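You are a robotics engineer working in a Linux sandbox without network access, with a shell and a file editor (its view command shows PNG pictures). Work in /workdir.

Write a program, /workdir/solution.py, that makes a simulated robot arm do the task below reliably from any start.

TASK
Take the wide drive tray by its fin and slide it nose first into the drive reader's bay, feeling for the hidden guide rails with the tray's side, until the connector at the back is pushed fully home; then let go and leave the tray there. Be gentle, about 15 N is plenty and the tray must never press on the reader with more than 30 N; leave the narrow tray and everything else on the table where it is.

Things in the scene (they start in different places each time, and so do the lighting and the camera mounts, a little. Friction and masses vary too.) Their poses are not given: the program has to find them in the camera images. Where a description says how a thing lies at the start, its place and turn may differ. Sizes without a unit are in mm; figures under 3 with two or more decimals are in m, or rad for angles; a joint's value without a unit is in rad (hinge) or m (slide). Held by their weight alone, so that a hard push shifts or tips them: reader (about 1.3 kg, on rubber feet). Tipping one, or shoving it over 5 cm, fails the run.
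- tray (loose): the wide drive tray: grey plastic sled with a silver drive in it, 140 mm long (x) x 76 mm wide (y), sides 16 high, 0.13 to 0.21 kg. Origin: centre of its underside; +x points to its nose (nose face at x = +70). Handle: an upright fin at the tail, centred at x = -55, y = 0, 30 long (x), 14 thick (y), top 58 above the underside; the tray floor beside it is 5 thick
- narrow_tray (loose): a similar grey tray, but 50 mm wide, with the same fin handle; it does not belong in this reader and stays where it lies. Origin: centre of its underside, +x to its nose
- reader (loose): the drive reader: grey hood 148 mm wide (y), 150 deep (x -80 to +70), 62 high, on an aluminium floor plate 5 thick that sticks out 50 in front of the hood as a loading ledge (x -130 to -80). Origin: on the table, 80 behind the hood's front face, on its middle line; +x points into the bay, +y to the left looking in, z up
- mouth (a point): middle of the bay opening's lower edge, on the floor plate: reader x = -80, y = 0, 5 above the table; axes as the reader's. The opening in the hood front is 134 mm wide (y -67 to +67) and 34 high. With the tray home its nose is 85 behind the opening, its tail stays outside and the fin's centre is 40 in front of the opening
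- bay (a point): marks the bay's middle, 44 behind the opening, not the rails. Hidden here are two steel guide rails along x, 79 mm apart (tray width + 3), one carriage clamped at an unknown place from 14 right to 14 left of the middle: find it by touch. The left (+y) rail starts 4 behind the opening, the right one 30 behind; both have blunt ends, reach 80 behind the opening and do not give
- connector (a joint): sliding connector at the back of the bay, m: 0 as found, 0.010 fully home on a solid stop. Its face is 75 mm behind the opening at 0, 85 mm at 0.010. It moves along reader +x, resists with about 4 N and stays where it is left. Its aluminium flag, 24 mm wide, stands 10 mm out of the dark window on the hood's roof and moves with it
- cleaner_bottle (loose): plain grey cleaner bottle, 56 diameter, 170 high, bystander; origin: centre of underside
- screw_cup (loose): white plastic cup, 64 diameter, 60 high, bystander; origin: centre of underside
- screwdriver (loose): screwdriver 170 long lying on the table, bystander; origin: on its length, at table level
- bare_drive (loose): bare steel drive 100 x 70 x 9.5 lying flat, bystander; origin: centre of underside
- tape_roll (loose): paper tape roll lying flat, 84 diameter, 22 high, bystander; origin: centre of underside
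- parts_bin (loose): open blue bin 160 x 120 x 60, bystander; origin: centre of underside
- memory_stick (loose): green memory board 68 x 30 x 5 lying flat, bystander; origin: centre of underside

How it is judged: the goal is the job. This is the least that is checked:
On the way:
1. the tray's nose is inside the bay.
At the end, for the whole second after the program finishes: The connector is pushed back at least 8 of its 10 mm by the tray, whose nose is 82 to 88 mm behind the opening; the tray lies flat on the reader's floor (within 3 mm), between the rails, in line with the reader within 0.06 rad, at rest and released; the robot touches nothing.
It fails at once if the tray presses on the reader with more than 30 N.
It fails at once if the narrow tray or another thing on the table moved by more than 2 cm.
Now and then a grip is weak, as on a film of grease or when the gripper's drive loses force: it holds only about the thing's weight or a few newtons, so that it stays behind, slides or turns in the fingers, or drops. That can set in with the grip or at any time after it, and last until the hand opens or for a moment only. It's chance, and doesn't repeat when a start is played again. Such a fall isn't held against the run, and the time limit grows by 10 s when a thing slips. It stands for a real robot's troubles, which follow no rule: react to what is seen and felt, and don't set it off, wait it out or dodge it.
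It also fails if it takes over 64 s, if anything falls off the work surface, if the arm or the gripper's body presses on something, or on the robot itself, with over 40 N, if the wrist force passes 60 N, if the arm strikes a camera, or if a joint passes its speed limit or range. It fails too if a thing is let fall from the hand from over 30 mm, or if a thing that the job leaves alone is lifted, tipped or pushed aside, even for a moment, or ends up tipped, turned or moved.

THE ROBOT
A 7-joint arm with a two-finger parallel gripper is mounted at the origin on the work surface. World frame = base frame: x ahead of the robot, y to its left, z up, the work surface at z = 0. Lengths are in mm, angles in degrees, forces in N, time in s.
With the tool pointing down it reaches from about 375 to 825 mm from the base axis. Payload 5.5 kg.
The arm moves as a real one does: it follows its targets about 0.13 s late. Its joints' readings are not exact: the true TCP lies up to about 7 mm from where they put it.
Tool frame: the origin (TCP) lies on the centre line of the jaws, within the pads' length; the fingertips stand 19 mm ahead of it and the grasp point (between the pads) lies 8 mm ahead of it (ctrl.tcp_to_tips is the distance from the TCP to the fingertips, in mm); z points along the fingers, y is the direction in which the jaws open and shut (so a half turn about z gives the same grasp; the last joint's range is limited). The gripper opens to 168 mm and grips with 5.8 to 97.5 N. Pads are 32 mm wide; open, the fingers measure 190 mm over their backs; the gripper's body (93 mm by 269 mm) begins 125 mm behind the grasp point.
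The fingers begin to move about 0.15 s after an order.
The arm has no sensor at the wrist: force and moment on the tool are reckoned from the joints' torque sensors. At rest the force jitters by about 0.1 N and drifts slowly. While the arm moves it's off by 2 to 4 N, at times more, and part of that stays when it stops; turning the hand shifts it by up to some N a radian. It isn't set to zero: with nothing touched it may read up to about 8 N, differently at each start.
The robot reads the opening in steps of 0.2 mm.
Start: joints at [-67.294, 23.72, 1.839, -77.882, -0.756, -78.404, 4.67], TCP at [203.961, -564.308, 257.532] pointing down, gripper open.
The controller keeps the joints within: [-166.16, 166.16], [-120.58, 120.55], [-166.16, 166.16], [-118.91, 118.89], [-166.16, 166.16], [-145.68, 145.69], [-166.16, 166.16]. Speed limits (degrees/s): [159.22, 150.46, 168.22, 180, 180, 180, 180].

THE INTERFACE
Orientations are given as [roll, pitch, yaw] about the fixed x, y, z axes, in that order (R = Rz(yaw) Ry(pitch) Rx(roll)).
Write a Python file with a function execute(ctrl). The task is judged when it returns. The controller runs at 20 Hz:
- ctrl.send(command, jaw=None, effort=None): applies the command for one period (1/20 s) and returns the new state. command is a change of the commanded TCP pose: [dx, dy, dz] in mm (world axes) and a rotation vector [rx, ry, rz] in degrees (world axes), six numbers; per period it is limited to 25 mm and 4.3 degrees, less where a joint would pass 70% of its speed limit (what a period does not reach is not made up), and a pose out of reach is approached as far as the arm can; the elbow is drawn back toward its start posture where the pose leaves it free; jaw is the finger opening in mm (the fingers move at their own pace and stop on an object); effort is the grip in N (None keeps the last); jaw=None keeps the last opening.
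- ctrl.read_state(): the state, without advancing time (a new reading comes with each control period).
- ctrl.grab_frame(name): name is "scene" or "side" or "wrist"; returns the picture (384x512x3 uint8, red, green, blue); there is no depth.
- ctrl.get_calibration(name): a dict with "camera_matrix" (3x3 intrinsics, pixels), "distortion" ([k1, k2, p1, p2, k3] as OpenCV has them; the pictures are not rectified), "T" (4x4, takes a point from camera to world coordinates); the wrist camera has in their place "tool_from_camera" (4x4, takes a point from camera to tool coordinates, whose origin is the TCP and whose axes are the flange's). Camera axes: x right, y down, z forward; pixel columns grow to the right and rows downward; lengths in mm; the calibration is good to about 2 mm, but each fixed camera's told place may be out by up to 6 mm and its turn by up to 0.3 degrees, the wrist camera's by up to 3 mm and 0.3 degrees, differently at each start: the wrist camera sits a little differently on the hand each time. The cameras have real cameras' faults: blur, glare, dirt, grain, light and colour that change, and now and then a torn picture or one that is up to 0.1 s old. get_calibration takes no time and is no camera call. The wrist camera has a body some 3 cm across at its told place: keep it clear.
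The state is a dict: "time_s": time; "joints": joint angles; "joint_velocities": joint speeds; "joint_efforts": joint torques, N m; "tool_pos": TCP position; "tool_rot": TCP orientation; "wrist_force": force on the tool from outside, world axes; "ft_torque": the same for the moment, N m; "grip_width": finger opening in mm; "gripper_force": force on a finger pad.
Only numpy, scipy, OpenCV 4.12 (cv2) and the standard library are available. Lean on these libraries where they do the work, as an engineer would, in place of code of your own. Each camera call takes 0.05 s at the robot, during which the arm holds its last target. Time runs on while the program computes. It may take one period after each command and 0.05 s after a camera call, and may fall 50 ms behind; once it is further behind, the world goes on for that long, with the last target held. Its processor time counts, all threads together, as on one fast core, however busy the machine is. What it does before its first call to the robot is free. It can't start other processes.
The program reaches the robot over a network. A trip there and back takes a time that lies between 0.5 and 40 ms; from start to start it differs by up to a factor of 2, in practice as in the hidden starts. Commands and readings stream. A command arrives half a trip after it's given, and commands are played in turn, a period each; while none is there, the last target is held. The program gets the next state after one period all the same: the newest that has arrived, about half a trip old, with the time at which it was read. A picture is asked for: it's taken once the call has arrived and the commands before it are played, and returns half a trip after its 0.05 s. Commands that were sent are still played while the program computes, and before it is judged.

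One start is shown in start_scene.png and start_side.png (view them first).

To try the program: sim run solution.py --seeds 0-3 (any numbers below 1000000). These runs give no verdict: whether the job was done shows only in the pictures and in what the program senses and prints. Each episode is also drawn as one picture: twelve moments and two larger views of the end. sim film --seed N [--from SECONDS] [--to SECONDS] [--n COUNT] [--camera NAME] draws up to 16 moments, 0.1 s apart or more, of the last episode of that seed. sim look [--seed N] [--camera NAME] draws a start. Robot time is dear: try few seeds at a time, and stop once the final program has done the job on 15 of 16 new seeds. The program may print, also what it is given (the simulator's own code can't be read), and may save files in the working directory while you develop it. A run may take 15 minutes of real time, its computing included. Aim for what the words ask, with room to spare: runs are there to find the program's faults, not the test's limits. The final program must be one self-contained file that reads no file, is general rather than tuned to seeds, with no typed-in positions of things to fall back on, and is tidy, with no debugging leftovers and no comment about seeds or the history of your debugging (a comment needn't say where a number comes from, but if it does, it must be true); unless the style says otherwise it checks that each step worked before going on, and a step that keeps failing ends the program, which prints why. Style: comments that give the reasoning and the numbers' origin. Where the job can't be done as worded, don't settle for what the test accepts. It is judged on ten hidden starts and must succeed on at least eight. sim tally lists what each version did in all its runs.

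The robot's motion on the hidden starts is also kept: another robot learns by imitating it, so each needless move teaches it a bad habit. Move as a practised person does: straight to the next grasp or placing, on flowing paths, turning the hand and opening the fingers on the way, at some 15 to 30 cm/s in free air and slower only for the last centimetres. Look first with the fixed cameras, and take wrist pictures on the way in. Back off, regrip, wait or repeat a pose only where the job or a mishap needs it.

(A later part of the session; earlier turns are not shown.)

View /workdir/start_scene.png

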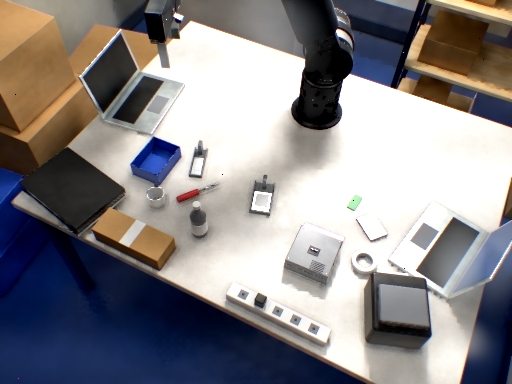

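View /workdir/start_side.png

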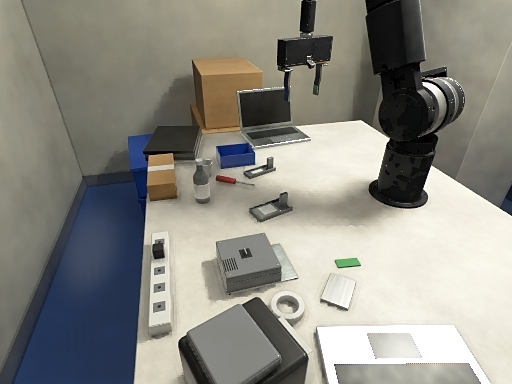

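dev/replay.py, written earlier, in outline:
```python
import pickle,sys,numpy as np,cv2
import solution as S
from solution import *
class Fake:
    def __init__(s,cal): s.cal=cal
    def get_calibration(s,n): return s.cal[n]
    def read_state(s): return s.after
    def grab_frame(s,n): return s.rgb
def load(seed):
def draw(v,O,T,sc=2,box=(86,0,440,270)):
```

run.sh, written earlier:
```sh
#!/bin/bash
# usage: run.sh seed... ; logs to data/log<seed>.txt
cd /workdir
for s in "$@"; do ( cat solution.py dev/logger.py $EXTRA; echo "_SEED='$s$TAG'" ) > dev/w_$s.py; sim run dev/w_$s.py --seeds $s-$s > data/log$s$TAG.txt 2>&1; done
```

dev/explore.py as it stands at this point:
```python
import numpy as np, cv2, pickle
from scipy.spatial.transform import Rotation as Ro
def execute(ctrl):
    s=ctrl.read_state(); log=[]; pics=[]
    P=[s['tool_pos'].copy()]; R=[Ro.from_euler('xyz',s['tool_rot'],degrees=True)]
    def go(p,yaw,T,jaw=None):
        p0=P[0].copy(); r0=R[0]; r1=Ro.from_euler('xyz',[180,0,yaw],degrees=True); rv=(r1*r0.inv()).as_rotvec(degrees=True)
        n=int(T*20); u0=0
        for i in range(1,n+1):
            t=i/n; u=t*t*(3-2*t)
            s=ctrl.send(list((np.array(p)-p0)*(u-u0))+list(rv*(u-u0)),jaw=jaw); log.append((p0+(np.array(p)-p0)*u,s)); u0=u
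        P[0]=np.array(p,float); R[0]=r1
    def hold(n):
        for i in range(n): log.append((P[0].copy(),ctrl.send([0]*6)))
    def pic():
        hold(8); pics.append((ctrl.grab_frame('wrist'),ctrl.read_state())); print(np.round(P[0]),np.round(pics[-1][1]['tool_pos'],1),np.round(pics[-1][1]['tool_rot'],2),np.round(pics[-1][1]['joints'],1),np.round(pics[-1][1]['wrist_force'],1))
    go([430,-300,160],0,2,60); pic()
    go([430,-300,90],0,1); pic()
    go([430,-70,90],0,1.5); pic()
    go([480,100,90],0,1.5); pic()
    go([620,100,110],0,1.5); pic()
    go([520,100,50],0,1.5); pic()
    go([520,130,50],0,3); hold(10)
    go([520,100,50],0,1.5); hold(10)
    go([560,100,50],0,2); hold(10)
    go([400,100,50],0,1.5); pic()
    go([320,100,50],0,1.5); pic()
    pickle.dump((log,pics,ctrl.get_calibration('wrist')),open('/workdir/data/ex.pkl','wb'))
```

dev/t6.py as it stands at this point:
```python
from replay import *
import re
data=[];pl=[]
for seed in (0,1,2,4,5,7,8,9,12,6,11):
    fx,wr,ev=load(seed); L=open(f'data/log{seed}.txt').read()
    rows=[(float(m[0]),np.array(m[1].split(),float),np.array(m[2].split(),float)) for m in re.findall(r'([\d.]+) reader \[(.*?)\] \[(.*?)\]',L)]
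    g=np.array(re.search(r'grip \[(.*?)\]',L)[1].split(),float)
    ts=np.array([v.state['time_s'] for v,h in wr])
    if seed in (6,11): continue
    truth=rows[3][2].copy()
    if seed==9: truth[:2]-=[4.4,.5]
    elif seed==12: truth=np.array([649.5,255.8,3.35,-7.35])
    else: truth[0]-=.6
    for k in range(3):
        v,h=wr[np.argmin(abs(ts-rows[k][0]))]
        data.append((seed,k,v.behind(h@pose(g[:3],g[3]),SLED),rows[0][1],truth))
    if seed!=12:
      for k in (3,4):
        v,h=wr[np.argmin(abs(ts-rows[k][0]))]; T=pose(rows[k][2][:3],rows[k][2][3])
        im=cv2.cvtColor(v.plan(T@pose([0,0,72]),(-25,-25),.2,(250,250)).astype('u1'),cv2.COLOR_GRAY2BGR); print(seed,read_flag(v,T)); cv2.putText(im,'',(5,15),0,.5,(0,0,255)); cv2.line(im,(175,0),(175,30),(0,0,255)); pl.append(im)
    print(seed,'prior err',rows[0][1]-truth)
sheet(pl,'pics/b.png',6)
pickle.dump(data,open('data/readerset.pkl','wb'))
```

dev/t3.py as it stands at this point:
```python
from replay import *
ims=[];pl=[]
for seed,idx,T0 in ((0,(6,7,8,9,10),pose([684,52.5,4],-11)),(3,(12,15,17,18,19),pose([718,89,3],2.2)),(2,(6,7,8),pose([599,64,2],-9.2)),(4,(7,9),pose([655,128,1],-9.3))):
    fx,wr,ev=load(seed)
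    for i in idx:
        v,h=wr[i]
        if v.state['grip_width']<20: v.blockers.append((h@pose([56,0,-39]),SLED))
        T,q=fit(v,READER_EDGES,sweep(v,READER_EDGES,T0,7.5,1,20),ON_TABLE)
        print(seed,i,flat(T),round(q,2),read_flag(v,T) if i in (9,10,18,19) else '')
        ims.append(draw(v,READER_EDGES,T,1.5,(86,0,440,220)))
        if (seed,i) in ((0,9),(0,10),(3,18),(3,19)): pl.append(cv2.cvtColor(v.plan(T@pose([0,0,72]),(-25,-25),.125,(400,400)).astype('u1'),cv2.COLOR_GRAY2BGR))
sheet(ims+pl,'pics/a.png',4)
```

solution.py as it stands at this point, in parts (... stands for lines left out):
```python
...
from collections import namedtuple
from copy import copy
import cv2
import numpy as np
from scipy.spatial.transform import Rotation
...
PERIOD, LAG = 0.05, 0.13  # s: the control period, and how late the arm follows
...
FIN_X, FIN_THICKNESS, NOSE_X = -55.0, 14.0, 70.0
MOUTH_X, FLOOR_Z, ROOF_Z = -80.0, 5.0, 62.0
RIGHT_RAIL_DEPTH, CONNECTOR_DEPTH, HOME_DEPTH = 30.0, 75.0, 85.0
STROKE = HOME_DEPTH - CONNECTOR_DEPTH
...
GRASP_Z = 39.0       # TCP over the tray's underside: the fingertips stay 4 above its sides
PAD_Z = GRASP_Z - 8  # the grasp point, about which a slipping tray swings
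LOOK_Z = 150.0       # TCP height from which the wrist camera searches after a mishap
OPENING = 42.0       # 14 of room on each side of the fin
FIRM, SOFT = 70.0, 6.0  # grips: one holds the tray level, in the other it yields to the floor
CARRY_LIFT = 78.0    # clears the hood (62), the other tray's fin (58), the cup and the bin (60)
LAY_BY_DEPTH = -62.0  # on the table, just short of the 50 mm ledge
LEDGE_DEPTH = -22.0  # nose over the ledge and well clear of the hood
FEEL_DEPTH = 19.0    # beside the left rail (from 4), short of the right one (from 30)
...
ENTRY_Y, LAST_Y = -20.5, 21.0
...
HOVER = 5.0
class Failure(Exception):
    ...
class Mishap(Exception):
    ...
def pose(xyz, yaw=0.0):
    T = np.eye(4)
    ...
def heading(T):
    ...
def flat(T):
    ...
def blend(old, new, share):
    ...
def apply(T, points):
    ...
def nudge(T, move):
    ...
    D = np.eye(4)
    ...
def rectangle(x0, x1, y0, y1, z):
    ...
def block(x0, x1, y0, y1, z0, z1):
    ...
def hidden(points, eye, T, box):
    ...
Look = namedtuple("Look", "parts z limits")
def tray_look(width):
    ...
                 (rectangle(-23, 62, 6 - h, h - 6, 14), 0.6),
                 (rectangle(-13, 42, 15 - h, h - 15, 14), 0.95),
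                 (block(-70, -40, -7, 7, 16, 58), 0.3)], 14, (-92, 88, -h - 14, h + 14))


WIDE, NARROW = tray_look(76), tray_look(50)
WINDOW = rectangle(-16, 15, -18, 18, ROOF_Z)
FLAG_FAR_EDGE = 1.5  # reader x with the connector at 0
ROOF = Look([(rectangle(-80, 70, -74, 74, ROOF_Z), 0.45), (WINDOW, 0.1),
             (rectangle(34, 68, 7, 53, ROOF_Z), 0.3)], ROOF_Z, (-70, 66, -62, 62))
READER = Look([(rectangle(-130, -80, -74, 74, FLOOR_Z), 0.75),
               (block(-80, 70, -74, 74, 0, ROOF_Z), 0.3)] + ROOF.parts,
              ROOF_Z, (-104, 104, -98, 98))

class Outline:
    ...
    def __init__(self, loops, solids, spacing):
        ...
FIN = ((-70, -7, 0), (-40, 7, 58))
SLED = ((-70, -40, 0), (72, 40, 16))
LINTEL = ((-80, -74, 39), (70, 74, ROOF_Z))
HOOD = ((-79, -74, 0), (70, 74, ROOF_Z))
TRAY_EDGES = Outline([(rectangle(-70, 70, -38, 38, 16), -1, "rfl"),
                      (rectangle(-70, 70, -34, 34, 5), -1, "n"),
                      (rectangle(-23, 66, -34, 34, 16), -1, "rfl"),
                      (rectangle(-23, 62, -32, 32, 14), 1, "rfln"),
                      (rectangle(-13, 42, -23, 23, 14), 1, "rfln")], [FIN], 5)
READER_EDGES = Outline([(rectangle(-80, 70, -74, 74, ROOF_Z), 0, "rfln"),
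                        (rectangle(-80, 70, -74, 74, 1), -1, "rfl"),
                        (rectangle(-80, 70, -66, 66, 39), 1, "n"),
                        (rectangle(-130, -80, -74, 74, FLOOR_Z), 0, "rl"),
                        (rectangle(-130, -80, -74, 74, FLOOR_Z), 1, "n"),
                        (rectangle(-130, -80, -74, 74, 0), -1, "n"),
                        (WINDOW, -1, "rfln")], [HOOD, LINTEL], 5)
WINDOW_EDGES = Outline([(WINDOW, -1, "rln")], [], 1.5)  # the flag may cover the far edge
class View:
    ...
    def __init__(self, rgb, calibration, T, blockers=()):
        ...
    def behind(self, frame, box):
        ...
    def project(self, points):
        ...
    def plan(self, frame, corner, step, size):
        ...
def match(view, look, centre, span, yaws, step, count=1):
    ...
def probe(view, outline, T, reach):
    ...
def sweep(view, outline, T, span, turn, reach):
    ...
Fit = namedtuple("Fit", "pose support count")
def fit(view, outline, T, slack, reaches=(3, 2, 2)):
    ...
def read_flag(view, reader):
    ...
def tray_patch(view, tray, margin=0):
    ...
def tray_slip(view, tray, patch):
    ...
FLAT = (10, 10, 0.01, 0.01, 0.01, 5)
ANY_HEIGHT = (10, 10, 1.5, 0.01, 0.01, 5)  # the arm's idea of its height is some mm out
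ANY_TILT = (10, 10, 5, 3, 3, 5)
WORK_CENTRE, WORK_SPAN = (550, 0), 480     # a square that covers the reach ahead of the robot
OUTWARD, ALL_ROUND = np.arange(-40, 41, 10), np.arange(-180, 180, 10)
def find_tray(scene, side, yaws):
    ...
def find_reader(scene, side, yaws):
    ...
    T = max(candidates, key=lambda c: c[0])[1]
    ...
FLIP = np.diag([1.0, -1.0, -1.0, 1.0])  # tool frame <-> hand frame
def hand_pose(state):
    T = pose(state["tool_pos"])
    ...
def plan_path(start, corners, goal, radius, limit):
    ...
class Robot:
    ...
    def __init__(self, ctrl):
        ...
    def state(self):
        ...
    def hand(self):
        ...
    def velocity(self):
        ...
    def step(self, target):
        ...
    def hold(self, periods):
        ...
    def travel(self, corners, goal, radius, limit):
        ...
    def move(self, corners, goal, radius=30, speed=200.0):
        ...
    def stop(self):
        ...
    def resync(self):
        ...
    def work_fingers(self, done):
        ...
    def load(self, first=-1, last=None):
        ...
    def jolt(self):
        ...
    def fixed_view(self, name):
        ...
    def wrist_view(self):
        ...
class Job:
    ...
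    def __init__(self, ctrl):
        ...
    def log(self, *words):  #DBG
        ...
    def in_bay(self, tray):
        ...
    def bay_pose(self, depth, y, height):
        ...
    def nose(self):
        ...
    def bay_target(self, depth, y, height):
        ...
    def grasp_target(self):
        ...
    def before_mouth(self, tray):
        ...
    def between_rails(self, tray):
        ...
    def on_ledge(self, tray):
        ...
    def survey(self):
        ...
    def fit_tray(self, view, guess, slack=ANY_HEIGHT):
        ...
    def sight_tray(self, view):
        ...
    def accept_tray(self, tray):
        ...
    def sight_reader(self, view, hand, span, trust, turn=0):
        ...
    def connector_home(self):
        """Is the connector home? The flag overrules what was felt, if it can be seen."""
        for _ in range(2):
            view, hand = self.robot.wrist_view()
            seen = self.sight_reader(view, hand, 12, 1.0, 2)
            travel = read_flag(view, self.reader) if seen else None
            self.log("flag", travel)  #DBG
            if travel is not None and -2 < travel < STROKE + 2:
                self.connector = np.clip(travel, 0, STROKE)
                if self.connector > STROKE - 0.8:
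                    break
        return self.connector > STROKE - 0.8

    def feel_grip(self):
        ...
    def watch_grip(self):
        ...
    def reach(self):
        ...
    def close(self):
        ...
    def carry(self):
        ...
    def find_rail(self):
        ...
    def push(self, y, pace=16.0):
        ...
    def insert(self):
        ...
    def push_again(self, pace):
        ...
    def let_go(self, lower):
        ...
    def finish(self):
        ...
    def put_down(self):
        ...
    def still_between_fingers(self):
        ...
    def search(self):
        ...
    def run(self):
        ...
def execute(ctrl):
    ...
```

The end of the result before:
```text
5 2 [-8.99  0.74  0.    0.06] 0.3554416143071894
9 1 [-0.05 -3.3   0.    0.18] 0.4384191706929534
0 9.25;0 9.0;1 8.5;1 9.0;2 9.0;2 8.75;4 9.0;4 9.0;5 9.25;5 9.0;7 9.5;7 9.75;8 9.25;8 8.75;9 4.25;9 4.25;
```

```bash
cd /workdir; sed -i 's/FLAG_FAR_EDGE = 1.5 /FLAG_FAR_EDGE = 0.6 /; s/STROKE - 0.8/STROKE - 1/g' solution.py; python - <<'E'
import sys; sys.path.insert(0,'dev')
from replay import *
fx,wr,ev=load(3)
for i in (18,19): v=wr[i][0]; print('home',read_flag(v,fit(v,READER_EDGES,pose([724,90,3],2.4),FLAT).pose))
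log,pics,c=pickle.load(open('data/ex.pkl','rb')); v=View(pics[4][0],c,hand_pose(pics[4][1])@FLIP@c['tool_from_camera']); print('zero',read_flag(v,fit(v,READER_EDGES,pose([715,88,2],2.2),FLAT).pose))
E
cat > dev/sum.py <<'E'
from replay import *
import re
ims=[]
for seed in sys.argv[1:]:
    L=open(f'data/log{seed}.txt').read()
    print('==',L.split('\n')[0][:110],re.search(r"\{.*\}",L)[0])
    for l in L.split('\n'):
        if re.search(r'Gripping|Stopped|The tray has|The reader|Error|resync|found|again|floor|rail|met|pushed|flag',l): print('    ',l.strip()[:150],end=';' if l.strip()[0].isdigit() else '\n')
    try:
        fx,wr,ev=load(seed); v,h=wr[-1]
        rows=re.findall(r'reader \[.*?\] \[(.*?)\]',L); r=np.array(rows[-1].split(),float); R=pose(r[:3],r[3])
        y=float(re.findall(r'let go \S+ \[\s*\S+\s+(\S+)',L)[-1])
        vb=v.behind(R,LINTEL); f=fit(vb,TRAY_EDGES,sweep(vb,TRAY_EDGES,R@pose([-65,y,5]),3,0,8),FLAT)
        n=flat(np.linalg.inv(R)@f.pose@pose([70,0,0]))+[80,0,0,0]
        a,b=[fit(w,READER_EDGES,sweep(w,READER_EDGES,R,15,2,10),FLAT).pose for w in (fx['side'][0],fx['side'][-1])]
        print('\n     FINAL nose',n,round(f.support,2),'reader moved',flat(np.linalg.inv(a)@b))
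        im=draw(vb,TRAY_EDGES,f.pose,2,(150,20,380,260)); cv2.putText(im,seed,(5,20),0,.7,(0,0,255),2); ims.append(im)
    except Exception as e: print('   nofinal',e)
if ims: sheet(ims,'pics/a.png',4)
E
cat > dev/batch.sh <<'E'
#!/bin/bash
cd /workdir; printf '%s\n' "$@" | xargs -P4 -n1 dev/run.sh; python dev/sum.py $(for s in "$@"; do echo $s$TAG; done)
E
chmod +x dev/batch.sh; dev/batch.sh 9 12 6 10 11 13 14 15
```

View /workdir/pics/a.png

```text
home 10.4
home 10.15
zero -0.09999999999999998
== seed 9: ran (16.77 s, 0.08 s of it while the program computed) {'wrist_N': 4.79, 'joint_speed': 0.24}
     7.43 floor 0.03 [ 0.51 -0.07  2.24];     11.05 rail 8.37 [-0.33 -2.21  0.24];     13.20 met 74.72;     13.95 pushed 85.69 [-3.58  0.08  0.51] 3.02;     14.02 flag 9.9;     15.33 flag 10.15;
     FINAL nose [86.24  6.58  5.    0.57] 0.81 reader moved [-0.19 -3.9  -0.    3.88]
== seed 12: ran (16.52 s, 0.07 s of it while the program computed) {'wrist_N': 8.28, 'joint_speed': 0.43}
     8.21 floor 0.39 [ 0.12 -0.09  4.82];     10.82 rail -2.83 [ 0.58 -2.31  0.92];     12.97 met 74.89;     13.72 pushed 85.46 [-3.55  0.9   2.02] 3.0;     13.78 flag 10.15;     15.10 flag 10.15;
     FINAL nose [88.76 -1.72  5.    0.43] 0.68 reader moved [ 0.48  0.08  0.   -0.24]
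== seed 6: ran (18.15 s, 0.07 s of it while the program computed) {'wrist_N': 7.22, 'joint_speed': 0.34}
     8.26 floor -0.52 [0.6  0.19 4.08];     12.38 rail 13.85 [ 0.03 -1.94  0.36];     14.57 met 75.28;     15.32 pushed 85.8 [-6.26 -0.23  2.27] 3.0;     15.39 flag 9.4;     16.71 flag 9.4;
     FINAL nose [83.94 13.95  5.    0.57] 0.91 reader moved [ 0.73  1.42 -0.    0.42]
== seed 10: ran (16.84 s, 0.06 s of it while the program computed) {'wrist_N': 8.46, 'joint_speed': 0.36}
     8.12 floor -0.51 [0.98 0.11 6.07];     11.15 rail 1.85 [-0.11 -1.42  0.29];     13.30 met 74.43;     14.00 pushed 85.16 [-4.39 -0.77  2.08] 3.06;     14.07 flag 9.65;     15.39 flag 9.65;
     FINAL nose [85.18 -2.85  5.    0.21] 0.83 reader moved [ 1.2   0.37 -0.    0.69]
== seed 11: ran (16.4 s, 0.05 s of it while the program computed) {'wrist_N': 5.11, 'joint_speed': 0.33}
     8.57 floor -1.05 [0.57 0.02 3.34];     10.63 rail -8.74 [-0.02 -2.04 -0.15];     12.83 met 75.43;     13.58 pushed 86.26 [-4.84 -0.34 -0.51] 3.0;     13.65 flag 9.9;     14.97 flag 9.9;
     FINAL nose [85.33 -9.39  5.    0.22] 0.75 reader moved [ 0.99 -0.05  0.    0.  ]
== seed 13: ran (15.9 s, 0.07 s of it while the program computed) {'wrist_N': 8.6, 'joint_speed': 0.3}
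     8.28 floor -1.05 [0.59 0.27 5.67];     10.19 rail -10.05 [-0.19 -1.33  0.06];     12.34 met 74.76;     13.09 pushed 85.52 [-5.41 -0.38  2.45] 3.02;     13.16 flag 9.9;     14.47 flag 9.9;
     FINAL nose [ 86.1  -11.93   5.     0.36] 0.94 reader moved [ 1.16  0.42 -0.    0.21]
== seed 14: ran (16.21 s, 0.07 s of it while the program computed) {'wrist_N': 13.38, 'joint_speed': 0.26}
     7.17 floor 0.72 [0.61 0.5  7.99];     10.53 rail 5.62 [-0.46 -2.   -0.19];     12.63 met 73.46;     13.38 pushed 84.0 [-5.26 -1.15  1.6 ] 3.23;     13.45 flag 10.15;     14.77 flag 9.9;
     FINAL nose [83.55  8.99  5.    0.48] 0.75 reader moved [ 1.5   0.87 -0.    0.27]
== seed 15: ran (21.88 s, 0.08 s of it while the program computed) {'wrist_N': 9.29, 'joint_speed': 0.29}
     Gripping afresh: the tray has slipped in the fingers.
     5.88 again [ 3.3   1.98  1.95 -0.02] 0.7 202;     Gripping afresh: the grip has gone weak.
     7.82 again [ 4.6   2.33  2.75 -0.07] 0.7 204;     13.03 floor -1.45 [0.43 0.18 2.39];     16.19 rail 3.29 [ 0.29 -2.05  0.53];     18.29 met 74.16;     19.04 pushed 85.14 [-2.48  0.2   2.07] 3.11;     19.12 flag 9.9;     20.43 flag 9.9;
     FINAL nose [83.82 -1.73  5.    0.18] 0.71 reader moved [ 1.87  0.27 -0.    0.49]
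```

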